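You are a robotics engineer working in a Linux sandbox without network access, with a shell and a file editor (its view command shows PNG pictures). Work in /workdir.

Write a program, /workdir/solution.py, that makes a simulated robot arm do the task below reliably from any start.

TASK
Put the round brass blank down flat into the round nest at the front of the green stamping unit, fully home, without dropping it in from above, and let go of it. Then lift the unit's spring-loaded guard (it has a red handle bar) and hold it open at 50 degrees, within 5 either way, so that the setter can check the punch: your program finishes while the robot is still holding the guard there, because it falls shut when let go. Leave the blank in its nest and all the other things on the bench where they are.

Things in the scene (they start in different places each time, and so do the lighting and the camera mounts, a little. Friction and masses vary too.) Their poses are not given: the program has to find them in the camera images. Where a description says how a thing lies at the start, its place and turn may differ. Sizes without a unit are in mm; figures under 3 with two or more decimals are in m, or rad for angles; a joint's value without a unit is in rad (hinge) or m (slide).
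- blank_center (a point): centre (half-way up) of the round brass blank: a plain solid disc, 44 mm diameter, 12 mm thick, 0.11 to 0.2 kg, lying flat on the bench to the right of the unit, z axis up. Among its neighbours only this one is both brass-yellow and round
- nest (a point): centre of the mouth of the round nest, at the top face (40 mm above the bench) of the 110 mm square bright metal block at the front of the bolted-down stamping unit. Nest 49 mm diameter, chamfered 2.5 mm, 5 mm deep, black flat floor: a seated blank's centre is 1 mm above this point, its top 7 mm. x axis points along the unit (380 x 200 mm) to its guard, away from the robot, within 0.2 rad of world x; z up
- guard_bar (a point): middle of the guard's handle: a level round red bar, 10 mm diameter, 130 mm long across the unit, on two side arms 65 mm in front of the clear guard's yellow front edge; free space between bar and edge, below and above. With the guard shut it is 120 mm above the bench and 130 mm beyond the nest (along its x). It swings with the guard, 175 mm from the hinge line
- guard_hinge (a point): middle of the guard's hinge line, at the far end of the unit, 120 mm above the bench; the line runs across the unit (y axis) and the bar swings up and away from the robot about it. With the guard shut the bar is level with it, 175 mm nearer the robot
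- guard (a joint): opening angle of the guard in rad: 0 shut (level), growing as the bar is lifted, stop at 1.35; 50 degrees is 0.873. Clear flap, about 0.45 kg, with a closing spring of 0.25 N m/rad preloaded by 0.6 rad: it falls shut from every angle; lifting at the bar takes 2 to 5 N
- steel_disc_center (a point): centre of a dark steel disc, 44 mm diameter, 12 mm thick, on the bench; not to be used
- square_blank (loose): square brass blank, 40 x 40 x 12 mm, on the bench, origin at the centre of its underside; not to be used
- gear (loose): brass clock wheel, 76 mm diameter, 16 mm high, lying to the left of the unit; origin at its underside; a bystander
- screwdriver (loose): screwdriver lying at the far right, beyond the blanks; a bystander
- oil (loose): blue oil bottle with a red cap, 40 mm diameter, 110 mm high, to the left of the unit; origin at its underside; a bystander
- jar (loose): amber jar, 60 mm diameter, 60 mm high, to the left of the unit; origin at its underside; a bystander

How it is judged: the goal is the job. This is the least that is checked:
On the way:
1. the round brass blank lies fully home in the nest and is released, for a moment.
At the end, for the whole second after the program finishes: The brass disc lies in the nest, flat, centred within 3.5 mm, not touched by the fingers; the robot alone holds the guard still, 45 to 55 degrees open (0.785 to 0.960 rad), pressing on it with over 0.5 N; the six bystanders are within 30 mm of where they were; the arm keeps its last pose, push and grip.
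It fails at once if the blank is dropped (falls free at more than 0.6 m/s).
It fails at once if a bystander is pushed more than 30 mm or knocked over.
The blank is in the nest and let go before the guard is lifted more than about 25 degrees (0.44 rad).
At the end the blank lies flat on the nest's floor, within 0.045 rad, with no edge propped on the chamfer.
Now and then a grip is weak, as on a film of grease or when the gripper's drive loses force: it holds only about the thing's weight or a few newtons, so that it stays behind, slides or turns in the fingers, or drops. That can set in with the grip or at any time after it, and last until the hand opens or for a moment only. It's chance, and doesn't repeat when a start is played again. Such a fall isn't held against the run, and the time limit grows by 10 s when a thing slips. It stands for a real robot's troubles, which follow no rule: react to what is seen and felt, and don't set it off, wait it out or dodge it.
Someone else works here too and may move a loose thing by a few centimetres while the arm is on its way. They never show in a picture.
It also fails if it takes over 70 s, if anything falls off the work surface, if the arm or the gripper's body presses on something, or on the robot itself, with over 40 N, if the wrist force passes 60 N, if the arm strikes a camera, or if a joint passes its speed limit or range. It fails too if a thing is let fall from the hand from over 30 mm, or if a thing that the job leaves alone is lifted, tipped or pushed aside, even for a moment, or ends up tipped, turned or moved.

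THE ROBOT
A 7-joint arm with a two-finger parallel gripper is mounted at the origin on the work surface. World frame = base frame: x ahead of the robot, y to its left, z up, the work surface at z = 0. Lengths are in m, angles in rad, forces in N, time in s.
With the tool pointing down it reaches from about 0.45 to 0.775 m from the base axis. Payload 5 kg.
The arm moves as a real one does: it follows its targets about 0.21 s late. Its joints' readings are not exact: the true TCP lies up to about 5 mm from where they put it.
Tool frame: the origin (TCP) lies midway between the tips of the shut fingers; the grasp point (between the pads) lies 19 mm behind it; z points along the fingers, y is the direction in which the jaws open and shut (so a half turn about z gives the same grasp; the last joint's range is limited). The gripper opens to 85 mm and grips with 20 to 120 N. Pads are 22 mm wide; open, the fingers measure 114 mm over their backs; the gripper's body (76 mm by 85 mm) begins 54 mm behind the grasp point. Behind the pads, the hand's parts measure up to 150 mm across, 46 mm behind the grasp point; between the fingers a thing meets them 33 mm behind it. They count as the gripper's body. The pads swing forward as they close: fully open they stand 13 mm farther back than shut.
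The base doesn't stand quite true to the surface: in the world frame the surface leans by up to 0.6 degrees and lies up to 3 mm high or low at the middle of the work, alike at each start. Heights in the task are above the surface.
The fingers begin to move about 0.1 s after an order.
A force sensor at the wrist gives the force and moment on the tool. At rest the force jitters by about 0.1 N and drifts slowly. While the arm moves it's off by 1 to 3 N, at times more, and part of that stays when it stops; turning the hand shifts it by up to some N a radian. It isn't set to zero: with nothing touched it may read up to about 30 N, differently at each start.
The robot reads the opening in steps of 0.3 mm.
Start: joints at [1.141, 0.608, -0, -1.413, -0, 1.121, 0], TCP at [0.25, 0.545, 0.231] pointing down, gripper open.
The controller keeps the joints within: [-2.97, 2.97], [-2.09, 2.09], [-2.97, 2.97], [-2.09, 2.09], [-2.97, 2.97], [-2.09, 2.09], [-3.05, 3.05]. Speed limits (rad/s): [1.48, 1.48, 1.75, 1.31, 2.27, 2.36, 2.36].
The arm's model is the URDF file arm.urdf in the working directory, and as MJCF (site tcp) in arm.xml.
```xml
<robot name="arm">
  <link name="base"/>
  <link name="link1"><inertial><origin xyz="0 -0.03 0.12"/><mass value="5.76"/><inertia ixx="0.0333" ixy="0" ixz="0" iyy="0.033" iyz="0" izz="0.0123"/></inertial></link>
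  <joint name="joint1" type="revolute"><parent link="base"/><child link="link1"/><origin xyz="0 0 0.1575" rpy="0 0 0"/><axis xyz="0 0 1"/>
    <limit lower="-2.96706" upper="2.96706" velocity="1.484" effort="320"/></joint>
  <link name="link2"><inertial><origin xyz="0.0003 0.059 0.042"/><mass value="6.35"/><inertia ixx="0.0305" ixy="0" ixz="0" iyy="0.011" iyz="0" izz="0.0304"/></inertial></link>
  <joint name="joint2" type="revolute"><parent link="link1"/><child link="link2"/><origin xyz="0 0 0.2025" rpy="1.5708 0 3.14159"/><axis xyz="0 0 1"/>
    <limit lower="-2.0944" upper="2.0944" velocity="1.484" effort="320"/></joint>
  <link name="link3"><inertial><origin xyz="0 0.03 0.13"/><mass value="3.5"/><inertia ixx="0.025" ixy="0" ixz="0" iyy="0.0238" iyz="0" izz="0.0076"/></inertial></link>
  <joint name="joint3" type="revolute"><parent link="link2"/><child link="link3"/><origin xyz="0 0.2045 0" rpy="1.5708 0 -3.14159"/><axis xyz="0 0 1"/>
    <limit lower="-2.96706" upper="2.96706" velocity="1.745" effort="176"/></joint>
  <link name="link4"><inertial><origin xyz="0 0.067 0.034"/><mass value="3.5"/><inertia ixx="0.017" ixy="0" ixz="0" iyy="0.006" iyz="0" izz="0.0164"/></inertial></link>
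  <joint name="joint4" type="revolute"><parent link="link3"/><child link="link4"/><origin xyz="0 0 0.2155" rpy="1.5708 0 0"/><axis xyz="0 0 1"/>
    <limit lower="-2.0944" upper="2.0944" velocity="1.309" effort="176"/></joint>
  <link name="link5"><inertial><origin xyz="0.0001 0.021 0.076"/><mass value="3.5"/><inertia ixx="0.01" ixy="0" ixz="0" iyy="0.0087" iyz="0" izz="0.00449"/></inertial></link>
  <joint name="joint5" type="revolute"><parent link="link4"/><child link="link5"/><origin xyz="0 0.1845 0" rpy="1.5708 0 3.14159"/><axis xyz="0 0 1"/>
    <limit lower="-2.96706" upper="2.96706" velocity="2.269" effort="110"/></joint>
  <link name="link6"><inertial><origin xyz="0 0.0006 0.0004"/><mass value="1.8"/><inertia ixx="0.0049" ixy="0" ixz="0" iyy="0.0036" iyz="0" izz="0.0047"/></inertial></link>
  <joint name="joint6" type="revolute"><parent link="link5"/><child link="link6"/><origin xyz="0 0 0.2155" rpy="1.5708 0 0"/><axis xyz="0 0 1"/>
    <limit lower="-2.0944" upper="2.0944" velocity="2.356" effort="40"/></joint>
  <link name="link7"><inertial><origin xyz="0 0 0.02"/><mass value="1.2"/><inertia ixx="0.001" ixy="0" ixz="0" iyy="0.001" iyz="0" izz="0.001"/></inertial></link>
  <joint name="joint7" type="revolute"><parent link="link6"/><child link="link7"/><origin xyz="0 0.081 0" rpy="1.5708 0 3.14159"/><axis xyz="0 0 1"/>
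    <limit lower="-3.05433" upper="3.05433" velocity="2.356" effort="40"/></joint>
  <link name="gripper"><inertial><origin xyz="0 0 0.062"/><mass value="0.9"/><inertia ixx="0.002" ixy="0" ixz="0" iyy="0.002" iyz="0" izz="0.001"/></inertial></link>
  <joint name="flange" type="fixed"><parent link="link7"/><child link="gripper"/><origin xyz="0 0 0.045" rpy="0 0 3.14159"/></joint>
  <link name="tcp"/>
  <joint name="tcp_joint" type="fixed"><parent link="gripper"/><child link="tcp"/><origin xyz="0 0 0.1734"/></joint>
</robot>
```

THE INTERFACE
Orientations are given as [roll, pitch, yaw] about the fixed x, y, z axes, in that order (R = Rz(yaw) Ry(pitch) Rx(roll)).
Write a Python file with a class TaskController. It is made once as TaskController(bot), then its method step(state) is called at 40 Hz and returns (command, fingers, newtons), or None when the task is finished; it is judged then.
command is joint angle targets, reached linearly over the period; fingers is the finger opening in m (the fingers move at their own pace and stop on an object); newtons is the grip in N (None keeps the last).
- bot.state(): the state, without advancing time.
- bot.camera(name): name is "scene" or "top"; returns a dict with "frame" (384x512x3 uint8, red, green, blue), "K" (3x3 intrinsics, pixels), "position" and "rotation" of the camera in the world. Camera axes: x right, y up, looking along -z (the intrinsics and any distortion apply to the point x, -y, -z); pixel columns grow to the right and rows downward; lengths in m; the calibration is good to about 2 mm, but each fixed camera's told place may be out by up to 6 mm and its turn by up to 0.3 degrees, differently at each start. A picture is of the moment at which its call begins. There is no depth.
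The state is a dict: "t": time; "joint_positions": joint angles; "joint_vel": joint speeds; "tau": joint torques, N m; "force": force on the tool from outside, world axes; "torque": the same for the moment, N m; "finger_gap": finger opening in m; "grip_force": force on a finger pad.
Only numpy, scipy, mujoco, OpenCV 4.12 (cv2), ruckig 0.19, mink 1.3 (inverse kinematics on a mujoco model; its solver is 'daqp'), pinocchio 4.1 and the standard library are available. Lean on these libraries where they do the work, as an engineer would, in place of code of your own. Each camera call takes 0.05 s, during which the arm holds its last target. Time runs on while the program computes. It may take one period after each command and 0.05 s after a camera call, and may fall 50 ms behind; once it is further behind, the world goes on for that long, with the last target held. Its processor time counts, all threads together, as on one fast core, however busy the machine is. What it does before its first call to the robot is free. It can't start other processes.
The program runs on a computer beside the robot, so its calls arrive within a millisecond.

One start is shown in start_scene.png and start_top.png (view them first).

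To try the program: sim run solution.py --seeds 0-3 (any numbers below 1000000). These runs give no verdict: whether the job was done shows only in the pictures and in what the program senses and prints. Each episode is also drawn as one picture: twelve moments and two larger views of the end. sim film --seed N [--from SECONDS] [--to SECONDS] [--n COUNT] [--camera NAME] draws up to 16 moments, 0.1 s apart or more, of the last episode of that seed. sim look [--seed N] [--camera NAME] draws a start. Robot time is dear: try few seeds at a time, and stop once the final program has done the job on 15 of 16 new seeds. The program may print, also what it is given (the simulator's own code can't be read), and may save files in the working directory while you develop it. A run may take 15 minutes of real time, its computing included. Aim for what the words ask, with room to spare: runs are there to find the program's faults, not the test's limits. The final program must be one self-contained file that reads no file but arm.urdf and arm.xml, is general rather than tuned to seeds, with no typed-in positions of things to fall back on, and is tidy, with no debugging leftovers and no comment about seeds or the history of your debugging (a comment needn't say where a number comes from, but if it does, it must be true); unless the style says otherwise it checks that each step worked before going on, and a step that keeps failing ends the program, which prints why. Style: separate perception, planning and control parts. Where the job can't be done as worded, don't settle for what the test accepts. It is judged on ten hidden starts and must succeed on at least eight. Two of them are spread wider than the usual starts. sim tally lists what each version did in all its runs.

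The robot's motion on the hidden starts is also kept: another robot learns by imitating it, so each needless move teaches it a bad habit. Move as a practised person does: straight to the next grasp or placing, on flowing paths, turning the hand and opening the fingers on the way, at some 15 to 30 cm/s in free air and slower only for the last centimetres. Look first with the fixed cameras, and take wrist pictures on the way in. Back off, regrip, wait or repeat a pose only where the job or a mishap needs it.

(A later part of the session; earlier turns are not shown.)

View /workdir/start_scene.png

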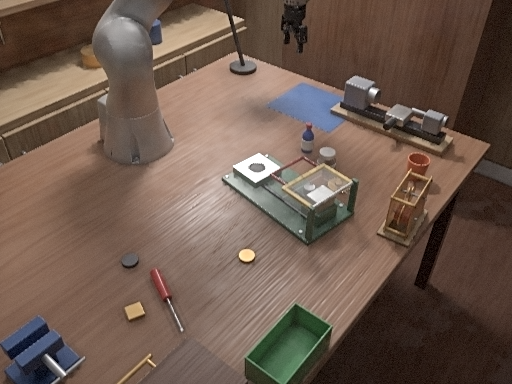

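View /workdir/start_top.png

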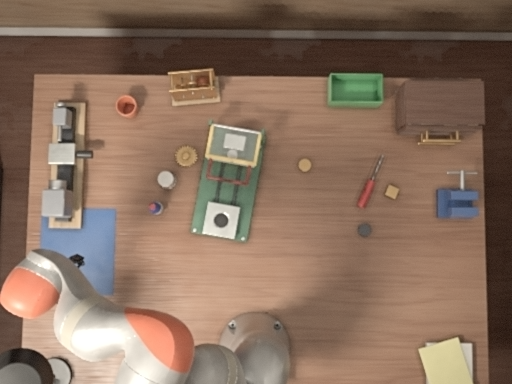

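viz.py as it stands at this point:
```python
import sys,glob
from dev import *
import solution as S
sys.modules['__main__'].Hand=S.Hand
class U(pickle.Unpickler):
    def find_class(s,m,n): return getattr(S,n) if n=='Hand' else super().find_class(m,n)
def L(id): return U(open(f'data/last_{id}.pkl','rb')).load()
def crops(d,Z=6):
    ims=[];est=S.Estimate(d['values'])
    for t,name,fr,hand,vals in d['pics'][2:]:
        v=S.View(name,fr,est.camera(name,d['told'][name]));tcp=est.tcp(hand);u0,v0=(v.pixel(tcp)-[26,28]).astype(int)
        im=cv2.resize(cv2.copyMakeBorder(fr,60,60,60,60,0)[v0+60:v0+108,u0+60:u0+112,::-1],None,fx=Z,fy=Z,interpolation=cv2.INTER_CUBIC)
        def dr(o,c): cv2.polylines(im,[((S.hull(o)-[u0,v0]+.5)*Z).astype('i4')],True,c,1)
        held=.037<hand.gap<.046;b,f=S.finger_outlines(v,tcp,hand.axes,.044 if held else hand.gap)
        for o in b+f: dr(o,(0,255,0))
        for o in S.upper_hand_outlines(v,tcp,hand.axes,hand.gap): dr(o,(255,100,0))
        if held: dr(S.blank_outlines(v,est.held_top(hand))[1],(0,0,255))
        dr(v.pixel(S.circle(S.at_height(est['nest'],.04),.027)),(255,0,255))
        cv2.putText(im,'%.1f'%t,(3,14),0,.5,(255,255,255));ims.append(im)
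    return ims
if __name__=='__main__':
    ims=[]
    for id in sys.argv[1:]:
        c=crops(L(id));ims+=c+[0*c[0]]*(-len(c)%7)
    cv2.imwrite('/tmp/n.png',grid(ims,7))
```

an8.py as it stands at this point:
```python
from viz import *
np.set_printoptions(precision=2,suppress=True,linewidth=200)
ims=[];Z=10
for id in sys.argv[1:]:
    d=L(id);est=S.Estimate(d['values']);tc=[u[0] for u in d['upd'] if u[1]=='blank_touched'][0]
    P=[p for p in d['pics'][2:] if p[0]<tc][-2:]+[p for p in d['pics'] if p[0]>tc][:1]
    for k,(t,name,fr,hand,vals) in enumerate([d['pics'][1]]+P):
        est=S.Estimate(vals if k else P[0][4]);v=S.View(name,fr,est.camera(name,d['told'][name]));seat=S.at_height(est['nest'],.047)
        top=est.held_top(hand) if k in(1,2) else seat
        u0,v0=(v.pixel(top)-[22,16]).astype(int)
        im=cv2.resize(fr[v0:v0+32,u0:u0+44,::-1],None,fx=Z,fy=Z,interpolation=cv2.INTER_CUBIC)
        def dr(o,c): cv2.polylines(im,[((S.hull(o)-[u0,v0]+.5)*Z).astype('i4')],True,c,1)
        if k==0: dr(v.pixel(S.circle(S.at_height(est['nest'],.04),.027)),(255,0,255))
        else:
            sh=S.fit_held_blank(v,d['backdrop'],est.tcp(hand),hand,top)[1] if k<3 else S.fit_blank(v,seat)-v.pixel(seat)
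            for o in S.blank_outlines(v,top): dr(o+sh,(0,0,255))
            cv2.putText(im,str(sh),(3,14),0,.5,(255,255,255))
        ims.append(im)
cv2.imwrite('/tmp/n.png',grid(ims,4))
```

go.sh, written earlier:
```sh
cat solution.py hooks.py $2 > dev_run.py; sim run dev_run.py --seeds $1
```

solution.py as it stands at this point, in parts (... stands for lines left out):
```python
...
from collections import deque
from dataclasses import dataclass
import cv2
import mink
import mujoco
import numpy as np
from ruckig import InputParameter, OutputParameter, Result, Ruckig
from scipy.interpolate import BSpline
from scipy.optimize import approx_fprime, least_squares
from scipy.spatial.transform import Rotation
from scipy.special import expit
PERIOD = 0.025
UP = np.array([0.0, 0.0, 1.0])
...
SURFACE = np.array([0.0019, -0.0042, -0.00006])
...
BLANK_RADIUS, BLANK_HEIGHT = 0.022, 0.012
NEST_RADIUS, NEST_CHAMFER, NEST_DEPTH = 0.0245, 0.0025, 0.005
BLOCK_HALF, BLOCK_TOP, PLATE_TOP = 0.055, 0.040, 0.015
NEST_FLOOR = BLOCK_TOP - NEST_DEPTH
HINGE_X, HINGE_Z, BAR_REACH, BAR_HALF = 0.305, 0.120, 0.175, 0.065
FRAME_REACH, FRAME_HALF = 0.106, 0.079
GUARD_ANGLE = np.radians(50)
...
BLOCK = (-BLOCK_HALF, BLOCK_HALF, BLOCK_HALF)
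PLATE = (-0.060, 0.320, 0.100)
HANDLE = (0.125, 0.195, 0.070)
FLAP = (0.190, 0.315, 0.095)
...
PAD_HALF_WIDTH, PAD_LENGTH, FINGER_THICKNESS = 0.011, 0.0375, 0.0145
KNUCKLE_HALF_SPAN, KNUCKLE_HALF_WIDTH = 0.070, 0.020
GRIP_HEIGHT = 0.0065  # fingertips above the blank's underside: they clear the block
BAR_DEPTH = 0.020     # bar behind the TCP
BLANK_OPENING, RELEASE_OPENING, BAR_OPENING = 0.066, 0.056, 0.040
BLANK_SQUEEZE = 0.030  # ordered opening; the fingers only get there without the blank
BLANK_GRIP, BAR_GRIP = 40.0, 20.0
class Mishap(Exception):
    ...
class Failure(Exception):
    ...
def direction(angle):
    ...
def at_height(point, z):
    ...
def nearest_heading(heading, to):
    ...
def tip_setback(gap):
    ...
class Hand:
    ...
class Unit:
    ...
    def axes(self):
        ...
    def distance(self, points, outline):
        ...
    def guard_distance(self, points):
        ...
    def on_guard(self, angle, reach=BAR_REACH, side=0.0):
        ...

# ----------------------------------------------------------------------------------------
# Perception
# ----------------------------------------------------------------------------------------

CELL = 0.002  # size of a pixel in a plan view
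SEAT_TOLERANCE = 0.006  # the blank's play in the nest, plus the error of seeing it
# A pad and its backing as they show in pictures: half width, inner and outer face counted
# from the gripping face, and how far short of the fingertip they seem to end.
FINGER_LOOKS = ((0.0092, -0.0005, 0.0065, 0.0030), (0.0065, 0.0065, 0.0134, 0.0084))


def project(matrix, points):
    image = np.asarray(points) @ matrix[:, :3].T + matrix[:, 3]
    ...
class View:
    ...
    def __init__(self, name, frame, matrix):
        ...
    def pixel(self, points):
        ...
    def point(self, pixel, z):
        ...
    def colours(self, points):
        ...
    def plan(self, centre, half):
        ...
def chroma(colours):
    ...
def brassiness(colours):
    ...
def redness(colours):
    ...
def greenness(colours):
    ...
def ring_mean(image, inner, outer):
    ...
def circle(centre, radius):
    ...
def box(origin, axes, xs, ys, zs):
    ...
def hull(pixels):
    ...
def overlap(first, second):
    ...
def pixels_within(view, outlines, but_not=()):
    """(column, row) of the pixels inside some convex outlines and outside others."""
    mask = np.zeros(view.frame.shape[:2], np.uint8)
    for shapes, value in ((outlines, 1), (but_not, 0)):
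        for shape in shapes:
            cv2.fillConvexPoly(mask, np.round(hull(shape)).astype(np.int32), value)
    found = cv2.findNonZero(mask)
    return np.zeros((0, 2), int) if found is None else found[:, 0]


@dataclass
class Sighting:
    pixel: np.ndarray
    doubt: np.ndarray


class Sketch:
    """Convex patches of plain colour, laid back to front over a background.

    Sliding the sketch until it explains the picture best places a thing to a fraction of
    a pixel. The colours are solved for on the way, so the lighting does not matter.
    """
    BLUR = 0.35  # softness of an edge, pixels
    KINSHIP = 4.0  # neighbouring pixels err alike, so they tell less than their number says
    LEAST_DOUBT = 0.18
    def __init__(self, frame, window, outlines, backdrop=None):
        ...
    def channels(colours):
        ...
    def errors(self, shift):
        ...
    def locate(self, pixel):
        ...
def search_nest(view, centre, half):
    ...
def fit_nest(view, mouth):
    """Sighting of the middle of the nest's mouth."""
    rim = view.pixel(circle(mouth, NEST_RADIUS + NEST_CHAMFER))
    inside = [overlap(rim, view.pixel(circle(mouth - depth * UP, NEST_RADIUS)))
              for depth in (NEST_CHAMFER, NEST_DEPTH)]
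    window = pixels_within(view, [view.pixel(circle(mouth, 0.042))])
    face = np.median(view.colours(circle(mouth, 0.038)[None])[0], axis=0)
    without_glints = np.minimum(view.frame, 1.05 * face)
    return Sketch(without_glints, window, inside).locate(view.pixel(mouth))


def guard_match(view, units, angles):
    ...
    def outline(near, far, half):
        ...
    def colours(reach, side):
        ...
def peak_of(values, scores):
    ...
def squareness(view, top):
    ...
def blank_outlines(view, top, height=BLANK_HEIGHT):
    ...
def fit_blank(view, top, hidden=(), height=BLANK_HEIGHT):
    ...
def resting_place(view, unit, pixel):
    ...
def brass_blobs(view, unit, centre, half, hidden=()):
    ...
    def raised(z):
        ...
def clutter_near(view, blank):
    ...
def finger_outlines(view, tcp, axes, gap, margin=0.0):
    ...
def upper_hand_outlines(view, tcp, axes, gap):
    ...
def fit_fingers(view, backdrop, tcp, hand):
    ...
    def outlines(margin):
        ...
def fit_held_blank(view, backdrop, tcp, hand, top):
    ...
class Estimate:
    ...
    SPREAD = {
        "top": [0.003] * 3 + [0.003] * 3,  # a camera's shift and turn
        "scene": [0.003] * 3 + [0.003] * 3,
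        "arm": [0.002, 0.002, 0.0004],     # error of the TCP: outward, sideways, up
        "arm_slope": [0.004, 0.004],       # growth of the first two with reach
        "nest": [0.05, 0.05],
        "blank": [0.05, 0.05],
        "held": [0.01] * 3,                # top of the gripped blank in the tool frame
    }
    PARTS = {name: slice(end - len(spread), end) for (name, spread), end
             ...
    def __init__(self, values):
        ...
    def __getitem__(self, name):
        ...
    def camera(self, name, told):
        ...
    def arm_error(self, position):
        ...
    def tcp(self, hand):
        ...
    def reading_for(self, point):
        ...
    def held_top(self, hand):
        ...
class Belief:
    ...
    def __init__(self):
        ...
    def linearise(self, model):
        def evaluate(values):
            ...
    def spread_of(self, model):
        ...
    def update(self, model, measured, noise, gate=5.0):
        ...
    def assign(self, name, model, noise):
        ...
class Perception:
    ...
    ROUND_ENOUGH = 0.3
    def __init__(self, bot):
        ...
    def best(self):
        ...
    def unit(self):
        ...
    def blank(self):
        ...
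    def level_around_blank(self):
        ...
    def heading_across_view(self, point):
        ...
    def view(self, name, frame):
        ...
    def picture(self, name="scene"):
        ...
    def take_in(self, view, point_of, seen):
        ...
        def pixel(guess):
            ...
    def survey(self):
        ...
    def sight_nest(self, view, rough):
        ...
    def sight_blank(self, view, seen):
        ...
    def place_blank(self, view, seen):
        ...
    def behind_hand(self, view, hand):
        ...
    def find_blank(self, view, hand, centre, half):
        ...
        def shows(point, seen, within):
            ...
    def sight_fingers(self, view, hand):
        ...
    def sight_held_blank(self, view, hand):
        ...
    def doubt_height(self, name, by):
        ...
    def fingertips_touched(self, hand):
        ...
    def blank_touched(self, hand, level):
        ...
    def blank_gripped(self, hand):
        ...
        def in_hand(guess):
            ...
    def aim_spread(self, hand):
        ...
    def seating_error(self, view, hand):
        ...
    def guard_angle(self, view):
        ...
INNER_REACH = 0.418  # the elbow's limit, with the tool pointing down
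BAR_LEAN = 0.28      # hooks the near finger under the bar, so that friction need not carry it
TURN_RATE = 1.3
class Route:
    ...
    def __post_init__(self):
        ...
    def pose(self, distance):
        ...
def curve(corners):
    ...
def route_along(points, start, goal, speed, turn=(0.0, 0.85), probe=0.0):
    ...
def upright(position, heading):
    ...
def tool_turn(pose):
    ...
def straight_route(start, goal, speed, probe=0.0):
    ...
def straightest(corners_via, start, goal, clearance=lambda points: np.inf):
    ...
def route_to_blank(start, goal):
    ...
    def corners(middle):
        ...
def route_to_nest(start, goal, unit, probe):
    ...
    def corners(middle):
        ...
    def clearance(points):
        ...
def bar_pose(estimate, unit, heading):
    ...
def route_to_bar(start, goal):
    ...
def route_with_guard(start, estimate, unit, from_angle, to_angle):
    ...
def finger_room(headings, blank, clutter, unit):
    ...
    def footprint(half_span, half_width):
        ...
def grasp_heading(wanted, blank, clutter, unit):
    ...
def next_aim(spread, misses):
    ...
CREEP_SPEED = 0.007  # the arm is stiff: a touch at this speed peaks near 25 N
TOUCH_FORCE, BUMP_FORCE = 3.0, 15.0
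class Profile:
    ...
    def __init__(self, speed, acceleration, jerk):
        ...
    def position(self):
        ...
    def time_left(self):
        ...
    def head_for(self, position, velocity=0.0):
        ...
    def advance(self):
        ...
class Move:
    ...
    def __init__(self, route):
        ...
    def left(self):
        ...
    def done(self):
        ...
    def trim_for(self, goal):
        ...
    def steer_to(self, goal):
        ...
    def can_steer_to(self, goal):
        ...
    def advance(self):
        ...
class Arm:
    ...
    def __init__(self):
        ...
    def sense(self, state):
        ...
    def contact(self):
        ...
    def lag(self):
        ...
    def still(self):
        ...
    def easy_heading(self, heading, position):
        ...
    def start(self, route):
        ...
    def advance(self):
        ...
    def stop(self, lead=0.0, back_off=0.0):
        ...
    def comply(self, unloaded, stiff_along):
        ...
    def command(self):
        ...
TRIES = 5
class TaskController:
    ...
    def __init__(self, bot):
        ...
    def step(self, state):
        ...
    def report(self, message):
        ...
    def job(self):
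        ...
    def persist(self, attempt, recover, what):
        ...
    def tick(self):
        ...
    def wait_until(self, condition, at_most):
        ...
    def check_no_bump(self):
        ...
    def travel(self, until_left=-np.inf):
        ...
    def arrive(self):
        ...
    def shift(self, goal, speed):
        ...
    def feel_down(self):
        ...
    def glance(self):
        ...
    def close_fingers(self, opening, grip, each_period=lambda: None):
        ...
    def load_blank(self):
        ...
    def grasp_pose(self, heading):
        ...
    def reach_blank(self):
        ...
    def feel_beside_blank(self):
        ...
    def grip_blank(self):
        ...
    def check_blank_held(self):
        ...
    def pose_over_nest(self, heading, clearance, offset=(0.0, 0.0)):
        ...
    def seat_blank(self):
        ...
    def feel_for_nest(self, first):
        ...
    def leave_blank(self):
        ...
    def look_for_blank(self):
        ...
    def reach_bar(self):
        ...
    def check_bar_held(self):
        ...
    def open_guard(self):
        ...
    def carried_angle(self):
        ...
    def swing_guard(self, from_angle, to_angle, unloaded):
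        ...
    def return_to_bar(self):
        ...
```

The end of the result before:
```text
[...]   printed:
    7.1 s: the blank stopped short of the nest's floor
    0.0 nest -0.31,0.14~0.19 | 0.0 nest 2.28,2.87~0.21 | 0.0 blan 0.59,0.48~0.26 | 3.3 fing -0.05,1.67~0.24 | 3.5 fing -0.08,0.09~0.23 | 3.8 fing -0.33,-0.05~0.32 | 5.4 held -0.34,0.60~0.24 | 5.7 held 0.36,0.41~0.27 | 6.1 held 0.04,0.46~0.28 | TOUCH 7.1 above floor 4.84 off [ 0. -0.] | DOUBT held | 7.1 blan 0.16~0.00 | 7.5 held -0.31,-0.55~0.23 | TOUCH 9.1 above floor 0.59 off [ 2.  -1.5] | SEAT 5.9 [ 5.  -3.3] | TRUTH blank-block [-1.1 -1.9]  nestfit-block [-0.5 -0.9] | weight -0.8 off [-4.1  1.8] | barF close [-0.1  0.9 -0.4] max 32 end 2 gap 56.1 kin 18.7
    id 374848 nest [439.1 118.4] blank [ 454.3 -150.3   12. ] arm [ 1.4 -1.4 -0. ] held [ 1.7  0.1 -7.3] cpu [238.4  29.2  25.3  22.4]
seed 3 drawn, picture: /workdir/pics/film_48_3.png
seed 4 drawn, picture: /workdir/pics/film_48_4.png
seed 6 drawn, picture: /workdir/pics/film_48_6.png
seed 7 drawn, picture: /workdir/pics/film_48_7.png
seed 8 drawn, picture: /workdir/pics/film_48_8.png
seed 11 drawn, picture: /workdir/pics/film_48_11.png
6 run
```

```bash
cd /workdir; cat > an9.py <<'E'
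from viz import *
np.set_printoptions(precision=2,suppress=True,linewidth=200)
class Bot:
    def __init__(s,d,k=0): s.d=d;s.k=k
    def camera(s,n): return s.d[n][s.k]
acc={0:[],1:[]};RES=[]
for i in range(24):
    P=S.Perception(Bot(load(i)));P.survey();v=P.picture();tp=P.picture('top');m=S.at_height(P.best['nest'],.04);ax=P.unit.axes
    face=np.median(v.colours(S.circle(m,.038)[None]))
    o=[v.pixel(S.box(m,ax,(-.055,.055),(-.055,.055),(0,-.025))),v.pixel(S.box(m,ax,(-.055,.055),(-.055,.055),(0,)))]
    w=S.pixels_within(v,[v.pixel(S.box(m,ax,(-.068,.068),(-.068,.068),(0,)))],[v.pixel(S.circle(m,.038))]+[v.pixel(S.box(P.unit.origin,ax,(.118,.2),(-.075,.075),(.112,.128)))])
    sq=S.Sketch(v.frame,w,o,None).locate(v.pixel(m));nf=S.fit_nest(v,m)
    # steel disc
    pts,col=tp.plan(S.at_height([.5,-.33],.012),.22);g=np.log(col[...,0]+10)-np.log(col[...,2]+10);sc=S.ring_mean(g,.03,.04)-S.ring_mean(g,0,.02);sc[P.unit.distance(pts,S.PLATE)<.04]=0;c=pts[np.unravel_index(sc.argmax(),sc.shape)]
    c=tp.point(S.fit_blank(tp,c).pixel,.012);st=S.fit_blank(v,c)
    bf=np.median(v.colours(S.circle(P.blank,.012)[None])[...,1])
    print(i,'face %.0f'%face,'nest-square',nf.pixel-sq.pixel,sq.doubt,'| blank face %.0f steel resid'%bf,st.pixel-v.pixel(c))
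    mm=v.point(sq.pixel,.04);g=np.mgrid[-120:121,-160:161].transpose(1,2,0)[...,::-1]/12+v.pixel(mm)
    acc[int(face>190)].append(cv2.remap(v.frame,g.astype('f4'),None,cv2.INTER_CUBIC)/face*150)
    if i==0: ring=[(v.pixel(S.circle(mm-d*S.UP,r))-v.pixel(mm))*12+[160,120] for r,d in((.027,0),(.0245,.0025),(.0245,.005))]
ims=[]
for k in acc:
    im=cv2.resize(np.median(acc[k],0).clip(0,255).astype('u1')[...,::-1],None,fx=2,fy=2);ims.append(im.copy())
    for r in ring: cv2.polylines(im,[(r*2).astype('i4')],True,(0,0,255))
    ims.append(im)
cv2.imwrite('/tmp/n.png',grid(ims,2))
E
python an9.py
```

View /tmp/n.png

```text
0 face 255 nest-square [ 0.03 -0.61] [0.2  0.19] | blank face 206 steel resid [ 0.17 -0.18]
1 face 255 nest-square [ 0.14 -0.79] [0.19 0.19] | blank face 230 steel resid [-0.04 -0.12]
2 face 143 nest-square [-0.62 -0.86] [0.25 0.22] | blank face 150 steel resid [ 0.73 -0.13]
3 face 132 nest-square [-1.1  -1.06] [0.28 0.23] | blank face 128 steel resid [0.45 0.26]
4 face 121 nest-square [ 0.08 -0.61] [0.23 0.2 ] | blank face 175 steel resid [-0.58 -0.22]
5 face 229 nest-square [-0.03 -0.7 ] [0.2  0.19] | blank face 196 steel resid [ 0.24 -0.35]
6 face 129 nest-square [-0.03 -0.38] [0.21 0.19] | blank face 171 steel resid [-0.5  -0.64]
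7 face 148 nest-square [-0.69 -0.68] [0.22 0.19] | blank face 160 steel resid [0.2  0.67]
8 face 128 nest-square [ 0.01 -0.91] [0.23 0.21] | blank face 120 steel resid [-0.05 -0.12]
9 face 218 nest-square [ 0.21 -0.58] [0.2  0.19] | blank face 146 steel resid [ 0.28 -0.36]
10 face 242 nest-square [ 0.26 -0.49] [0.2  0.19] | blank face 228 steel resid [ 0.39 -0.33]
11 face 134 nest-square [-0.41 -0.45] [0.23 0.2 ] | blank face 211 steel resid [-0.43 -0.31]
12 face 126 nest-square [-0.71 -0.83] [0.26 0.22] | blank face 183 steel resid [-0.01  0.2 ]
13 face 169 nest-square [-0.22 -0.66] [0.24 0.2 ] | blank face 145 steel resid [-0.18 -0.39]
14 face 96 nest-square [-0.36 -0.81] [0.23 0.22] | blank face 131 steel resid [0.81 0.78]
15 face 95 nest-square [-0.53 -0.61] [0.27 0.23] | blank face 125 steel resid [ 0.64 -0.16]
16 face 136 nest-square [-0.13 -0.52] [0.22 0.2 ] | blank face 148 steel resid [ 0.72 -0.08]
17 face 255 nest-square [ 0.02 -0.67] [0.2  0.19] | blank face 186 steel resid [ 0.02 -0.2 ]
18 face 130 nest-square [-0.26 -0.69] [0.22 0.2 ] | blank face 255 steel resid [-0.28 -0.43]
19 face 161 nest-square [-0.31 -0.49] [0.21 0.19] | blank face 123 steel resid [-0.46  0.45]
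20 face 142 nest-square [-0.16 -0.44] [0.23 0.2 ] | blank face 140 steel resid [-0.08 -1.35]
21 face 108 nest-square [-0.62 -1.03] [0.28 0.23] | blank face 112 steel resid [-0.11  0.44]
22 face 135 nest-square [-0.9  -0.72] [0.23 0.2 ] | blank face 162 steel resid [0.5  0.08]
23 face 142 nest-square [-0.36 -0.7 ] [0.22 0.2 ] | blank face 106 steel resid [0.36 0.51]
```

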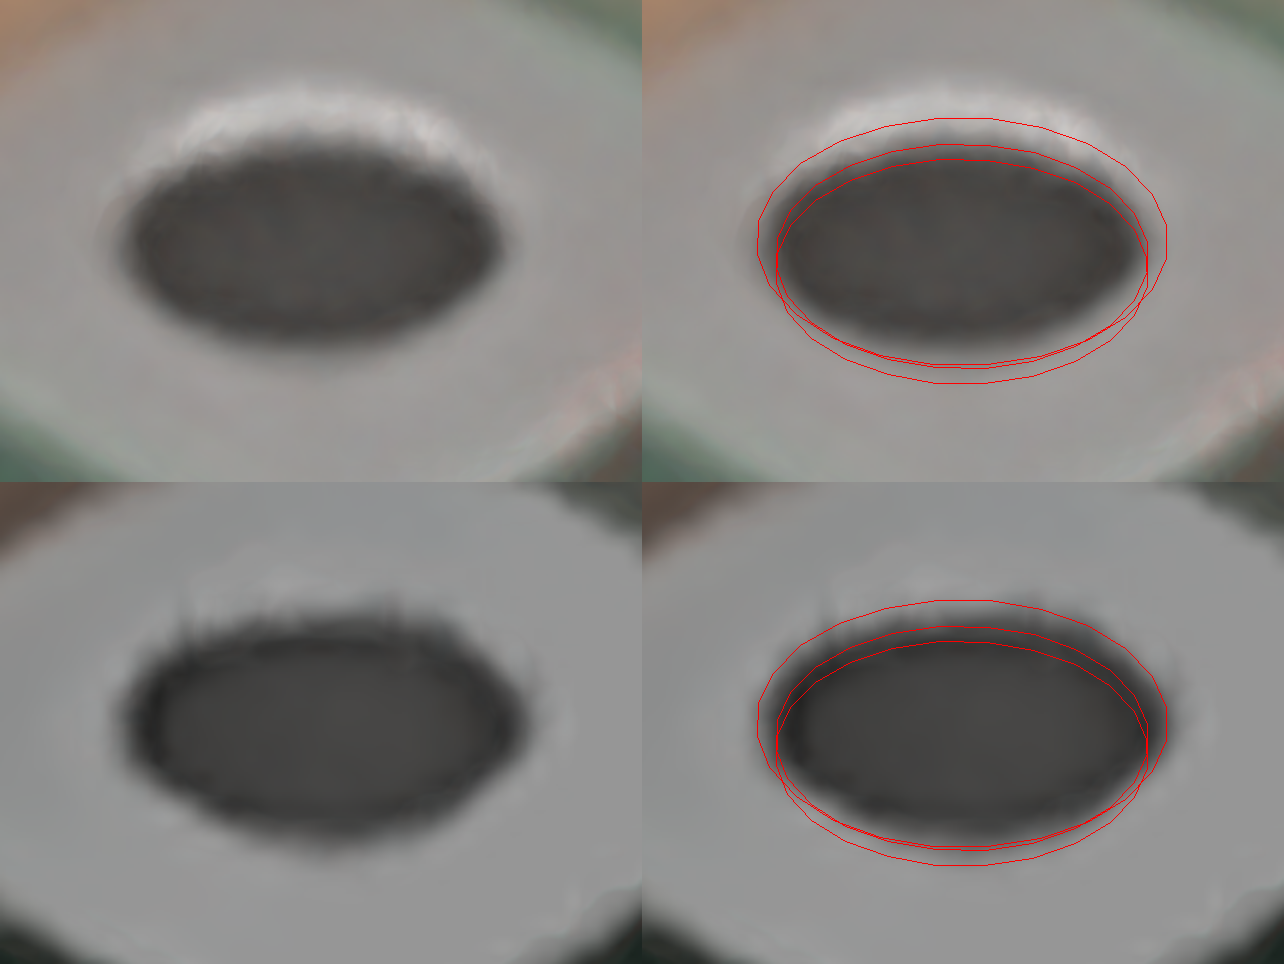

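```bash
cd /workdir; python - <<'E'
s=open('solution.py').read()
def rep(a,b):
    global s
    assert s.count(a)==1,(s.count(a),a); s=s.replace(a,b)
def between(a,b,new):
    global s
    i=s.index(a);j=s.index(b,i) if b else len(s);s=s[:i]+new+s[j:]
between("    rim = view.pixel(circle(mouth, NEST_RADIUS + NEST","    window =",'''    dark = overlap(*(view.pixel(circle(mouth - depth * UP, NEST_RADIUS))
                     for depth in (0.0, NEST_DARK_DEPTH)))
''')
rep("window, inside).locate","window, [dark]).locate")
rep("# A pad and its backing","NEST_DARK_DEPTH = 0.0017  # in pictures the nest is dark from this depth down\n# A pad and its backing")
rep("LEAST_DOUBT = 0.18","LEAST_DOUBT = 0.22")
open('solution.py','w').write(s)
E
python an9.py | awk '{print $1,$3,$5,$6,$7}' | tr '\n' ';'
cat > truth2.py <<'E'

class TaskController(TaskController):
    def job(s):
        s.eyes.survey();e=s.eyes;a=s.arm
        def load():
            yield from s.reach_blank();yield from s.grip_blank();yield from s.seat_blank()
        yield from s.persist(load,s.look_for_blank,'loading')
        c=a.pose.copy();c[2]+=.0006;yield from s.shift(c,.05);yield from s.wait_until(lambda:False,.3);out=[];f0=a.state['force'].copy()
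        for d in (direction(c[5]),direction(c[5]+np.pi/2)):
            d=d*np.sign(d[0]);lim=[]
            for sg in (1,-1):
                a.move=None
                for _ in range(120):
                    a.pose[:3]+=sg*d*.007*PERIOD;yield
                    if -(a.state['force']-f0)@d*sg>4:break
                lim.append((a.hand.position-c[:3])@d);a.stop()
            out.append('aim %.1f (gap %.1f)'%(-sum(lim)*500,(lim[0]-lim[1])*1e3));p=c.copy();p[:3]+=d*sum(lim)/2;yield from s.shift(p,.05);c=p
        _L['ev'].append('WALLS across %s, towards camera %s'%tuple(out))
        yield from s.leave_blank()
E
sh go.sh 8,11,4,1,14 truth2.py
```

```text
0 255 [-0.06 -0.11] [0.24;1 255 [ 0.16 -0.41];2 143 [-0.64 -0.2 ];3 132 [-1.05 -0.29] [0.31;4 121 [0.04 0.13] [0.26;5 229 [ 0.01 -0.12];6 129 [-0.01 0.28] [0.25;7 148 [-0.61 0.04] [0.25;8 129 [-0.05 -0.14] [0.27;9 219 [ 0.22 -0.07];10 245 [0.25 0.01] [0.24;11 134 [-0.35 0.23] [0.27;12 127 [-0.64 -0.16] [0.29;13 170 [-0.23 -0.09] [0.27;14 97 [-0.36 -0.05] [0.26;15 96 [-0.48 0.04] [0.3;16 137 [-0.15 0.17] [0.25;17 255 [ 0.03 -0.15];18 130 [-0.22 -0. ];19 162 [-0.3 0.24] [0.24;20 142 [-0.18 0.31] [0.26;21 109 [-0.55 -0.39] [0.3;22 135 [-0.9 -0.03] [0.27;23 143 [-0.31 0.05] [0.25;seed 8: ran (14.48 s, 0.08 s of it while the program computed)
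  peaks (forces smoothed over 0.04 s; joint_speed as a share of its limit): {'wrist_N': 20.69, 'joint_speed': 0.47}; upsets: ['blank was moved 16 mm at 3.1 s']
  printed:
    0.0 nest -0.24,0.19~0.23 | 0.0 nest 2.36,3.67~0.25 | 0.0 blan 0.58,-0.37~0.29 | 3.2 fing -0.21,0.71~0.30 | 3.4 fing -0.18,-0.08~0.27 | 3.7 fing -0.14,0.13~0.29 | 5.4 held -0.24,0.60~0.28 | 5.7 held -0.50,0.32~0.29 | 6.1 held 0.23,0.08~0.30 | TOUCH 7.7 above floor 0.38 off [-0. -0.] | WALLS across aim -0.2 (gap 5.5), towards camera aim -0.2 (gap 5.6) | SEAT 2.3 [2.2 0.7] | weight -0.3 off [-11.4  13.6] | barF close [-0.   1.2 -0.4] max 32 end 3 gap 56.1 kin 2.2
    id 374848 nest [439.5 117.7] blank [ 453.4 -149.4   12. ] arm [-0.3 -0.8 -0. ] held [ 1.7  0.3 -7.1] cpu [211.1  27.4  23.   22.4]
seed 11: ran (16.86 s, 0.13 s of it while the program computed)
  peaks (forces smoothed over 0.04 s; joint_speed as a share of its limit): {'wrist_N': 25.53, 'joint_speed': 0.45}
  printed:
    0.0 nest 0.23,0.03~0.23 | 0.0 nest -0.79,2.38~0.24 | 0.0 blan -0.01,0.89~0.24 | 4.4 fing -2.64,-1.06~0.25 | 4.6 fing -0.50,-0.35~0.31 | 4.8 fing -0.77,0.03~0.25 | 7.8 held -1.06,0.71~0.27 | 8.1 held -0.14,0.12~0.27 | 8.5 held 0.16,0.74~0.28 | TOUCH 10.2 above floor -0.11 off [ 0. -0.] | WALLS across aim -0.4 (gap 3.6), towards camera aim -2.5 (gap 5.7) | SEAT 0.4 [ 0.2 -0.3] | weight -0.0 off [-351.3   34.5] | barF close [-0.6  0.5 -0.2] max 30 end 1 gap 56.1 kin 1.8
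    id 386228 nest [403.  131.2] blank [ 392.7 -464.5   12. ] arm [-3.  -2.5  0. ] held [ 0.5  0.2 -7.1] cpu [222.8  23.7  23.3  19.8]
seed 4: ran (16.78 s, 0.08 s of it while the program computed)
  peaks (forces smoothed over 0.04 s; joint_speed as a share of its limit): {'wrist_N': 23.1, 'joint_speed': 0.46}
  printed:
    7.9 s: the blank stopped short of the nest's floor
    0.0 nest 0.16,0.35~0.23 | 0.0 nest -0.69,-0.27~0.25 | 0.0 blan -0.87,0.12~0.25 | 3.6 fing -1.22,-1.05~0.35 | 3.9 fing -0.24,-0.05~0.25 | 4.1 fing -0.13,-0.08~0.25 | 6.1 held 0.17,-0.26~0.27 | 6.4 held -0.26,-0.03~0.28 | 6.8 held -0.25,0.57~0.32 | TOUCH 7.9 above floor 4.29 off [0.  0.1] | DOUBT held | 7.9 blan 0.71~0.00 | 8.3 held 0.40,0.15~0.27 | TOUCH 9.7 above floor 1.14 off [-2.5  1.5] | WALLS across aim -2.1 (gap 5.6), towards camera aim 0.0 (gap 5.7) | SEAT 1.5 [ 0.4 -1.5] | weight 0.1 off [-0.5 14.3] | barF close [-0.3  1.  -0.1] max 34 end 2 gap 56.1 kin 2.0
    id 391552 nest [459.  103.8] blank [ 364.3 -227.7   12. ] arm [-1.2 -0.9  0. ] held [-0.3 -0.1 -8. ] cpu [220.3  24.6  21.6  17.6]
seed 1: ran (15.01 s, 0.13 s of it while the program computed)
  peaks (forces smoothed over 0.04 s; joint_speed as a share of its limit): {'wrist_N': 23.88, 'joint_speed': 0.44}
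  printed:
    0.0 nest -0.31,-0.04~0.23 | 0.0 nest -0.22,3.40~0.27 | 0.0 blan -0.02,0.90~0.23 | 3.6 fing 0.45,0.25~0.45 | 3.8 fing 0.05,0.05~0.41 | 4.1 fing 0.06,-0.31~0.34 | 5.9 held 0.02,0.25~0.24 | 6.2 held -0.06,0.15~0.24 | 6.6 held 0.04,-0.17~0.25 | TOUCH 8.2 above floor 0.13 off [-0. -0.] | WALLS across aim -0.2 (gap 5.6), towards camera aim 0.0 (gap 5.6) | SEAT 0.9 [ 0.9 -0.1] | weight 0.0 off [571.2 -16.2] | barF close [-0.8  1.1  0.2] max 31 end 1 gap 56.1 kin 2.2
    id 374831 nest [420.5  41.1] blank [ 510.3 -248.    12. ] arm [ 0.1  0.1 -0. ] held [ 0.5  0.  -7.1] cpu [281.5  23.4  22.8  20.9]
seed 14: ran (16.07 s, 0.1 s of it while the program computed)
  peaks (forces smoothed over 0.04 s; joint_speed as a share of its limit): {'wrist_N': 18.26, 'joint_speed': 0.54}
  printed:
    0.0 nest 0.05,0.10~0.23 | 0.0 nest -0.78,-0.79~0.26 | 0.0 blan -0.20,0.66~0.25 | 4.0 fing -0.29,-0.13~0.39 | 4.2 fing 0.01,-0.12~0.31 | 4.5 fing -0.13,-0.35~0.33 | 7.0 held -0.19,0.20~0.32 | 7.3 held 0.21,0.31~0.29 | 7.7 held 0.60,-0.06~0.28 | TOUCH 9.3 above floor 0.16 off [-0. -0.] | WALLS across aim 0.5 (gap 5.5), towards camera aim -0.3 (gap 5.7) | SEAT 1.2 [1.1 0.5] | weight -0.1 off [6.  6.1] | barF close [-0.4  1.3 -0.2] max 25 end 1 gap 56.1 kin 2.2
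    id 404063 nest [423.3 114.9] blank [ 616.8 -339.3   12. ] arm [-0.1 -1.2  0. ] held [ 0.   0.1 -7. ] cpu [257.2  24.6  21.2  20.8]
seed 1 drawn, picture: /workdir/pics/film_53_1.png
seed 4 drawn, picture: /workdir/pics/film_53_4.png
seed 8 drawn, picture: /workdir/pics/film_53_8.png
seed 11 drawn, picture: /workdir/pics/film_53_11.png
seed 14 drawn, picture: /workdir/pics/film_53_14.png
5 run
```

```bash
cd /workdir; cat > an8.py <<'E'
from viz import *
np.set_printoptions(precision=2,suppress=True,linewidth=200)
ims=[];Z=7
for id in sys.argv[1:]:
    d=L(id);tc=d['touch'][0];P=[p for p in d['pics'][2:] if p[0]<tc][-6:]
    for k,(t,name,fr,hand,vals) in enumerate([d['pics'][1]]+P):
        est=S.Estimate(vals if k else P[0][4]);v=S.View(name,fr,est.camera(name,d['told'][name]));tcp=est.tcp(hand)
        top=est.held_top(hand) if k>3 else tcp if k else S.at_height(est['nest'],.047)
        u0,v0=(v.pixel(top)-[21,20]).astype(int)
        im=cv2.resize(fr[v0:v0+36,u0:u0+42,::-1],None,fx=Z,fy=Z,interpolation=cv2.INTER_CUBIC);im=(255*(im/255)**.75).astype('u1')
        def dr(o,c): cv2.polylines(im,[((S.hull(o)-[u0,v0]+.5)*Z).astype('i4')],True,c,1)
        if k==0: dr(v.pixel(S.circle(S.at_height(est['nest'],.04),.0245)),(255,0,255))
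        else:
            sh=(S.fit_held_blank(v,d['backdrop'],tcp,hand,top) if k>3 else S.fit_fingers(v,d['backdrop'],tcp,hand)).pixel-v.pixel(top)
            if k>3:
                for o in S.blank_outlines(v,top): dr(o+sh,(0,0,255))
            for o in sum(S.finger_outlines(v,tcp,hand.axes,.044 if k>3 else hand.gap),[]): dr(o+sh,(0,255,0))
            cv2.putText(im,str(sh),(3,14),0,.5,(255,255,255))
        ims.append(im)
cv2.imwrite('/tmp/n.png',grid(ims,7))
E
python an8.py 386228 391552 374848 404063 374831
```

View /tmp/n.png

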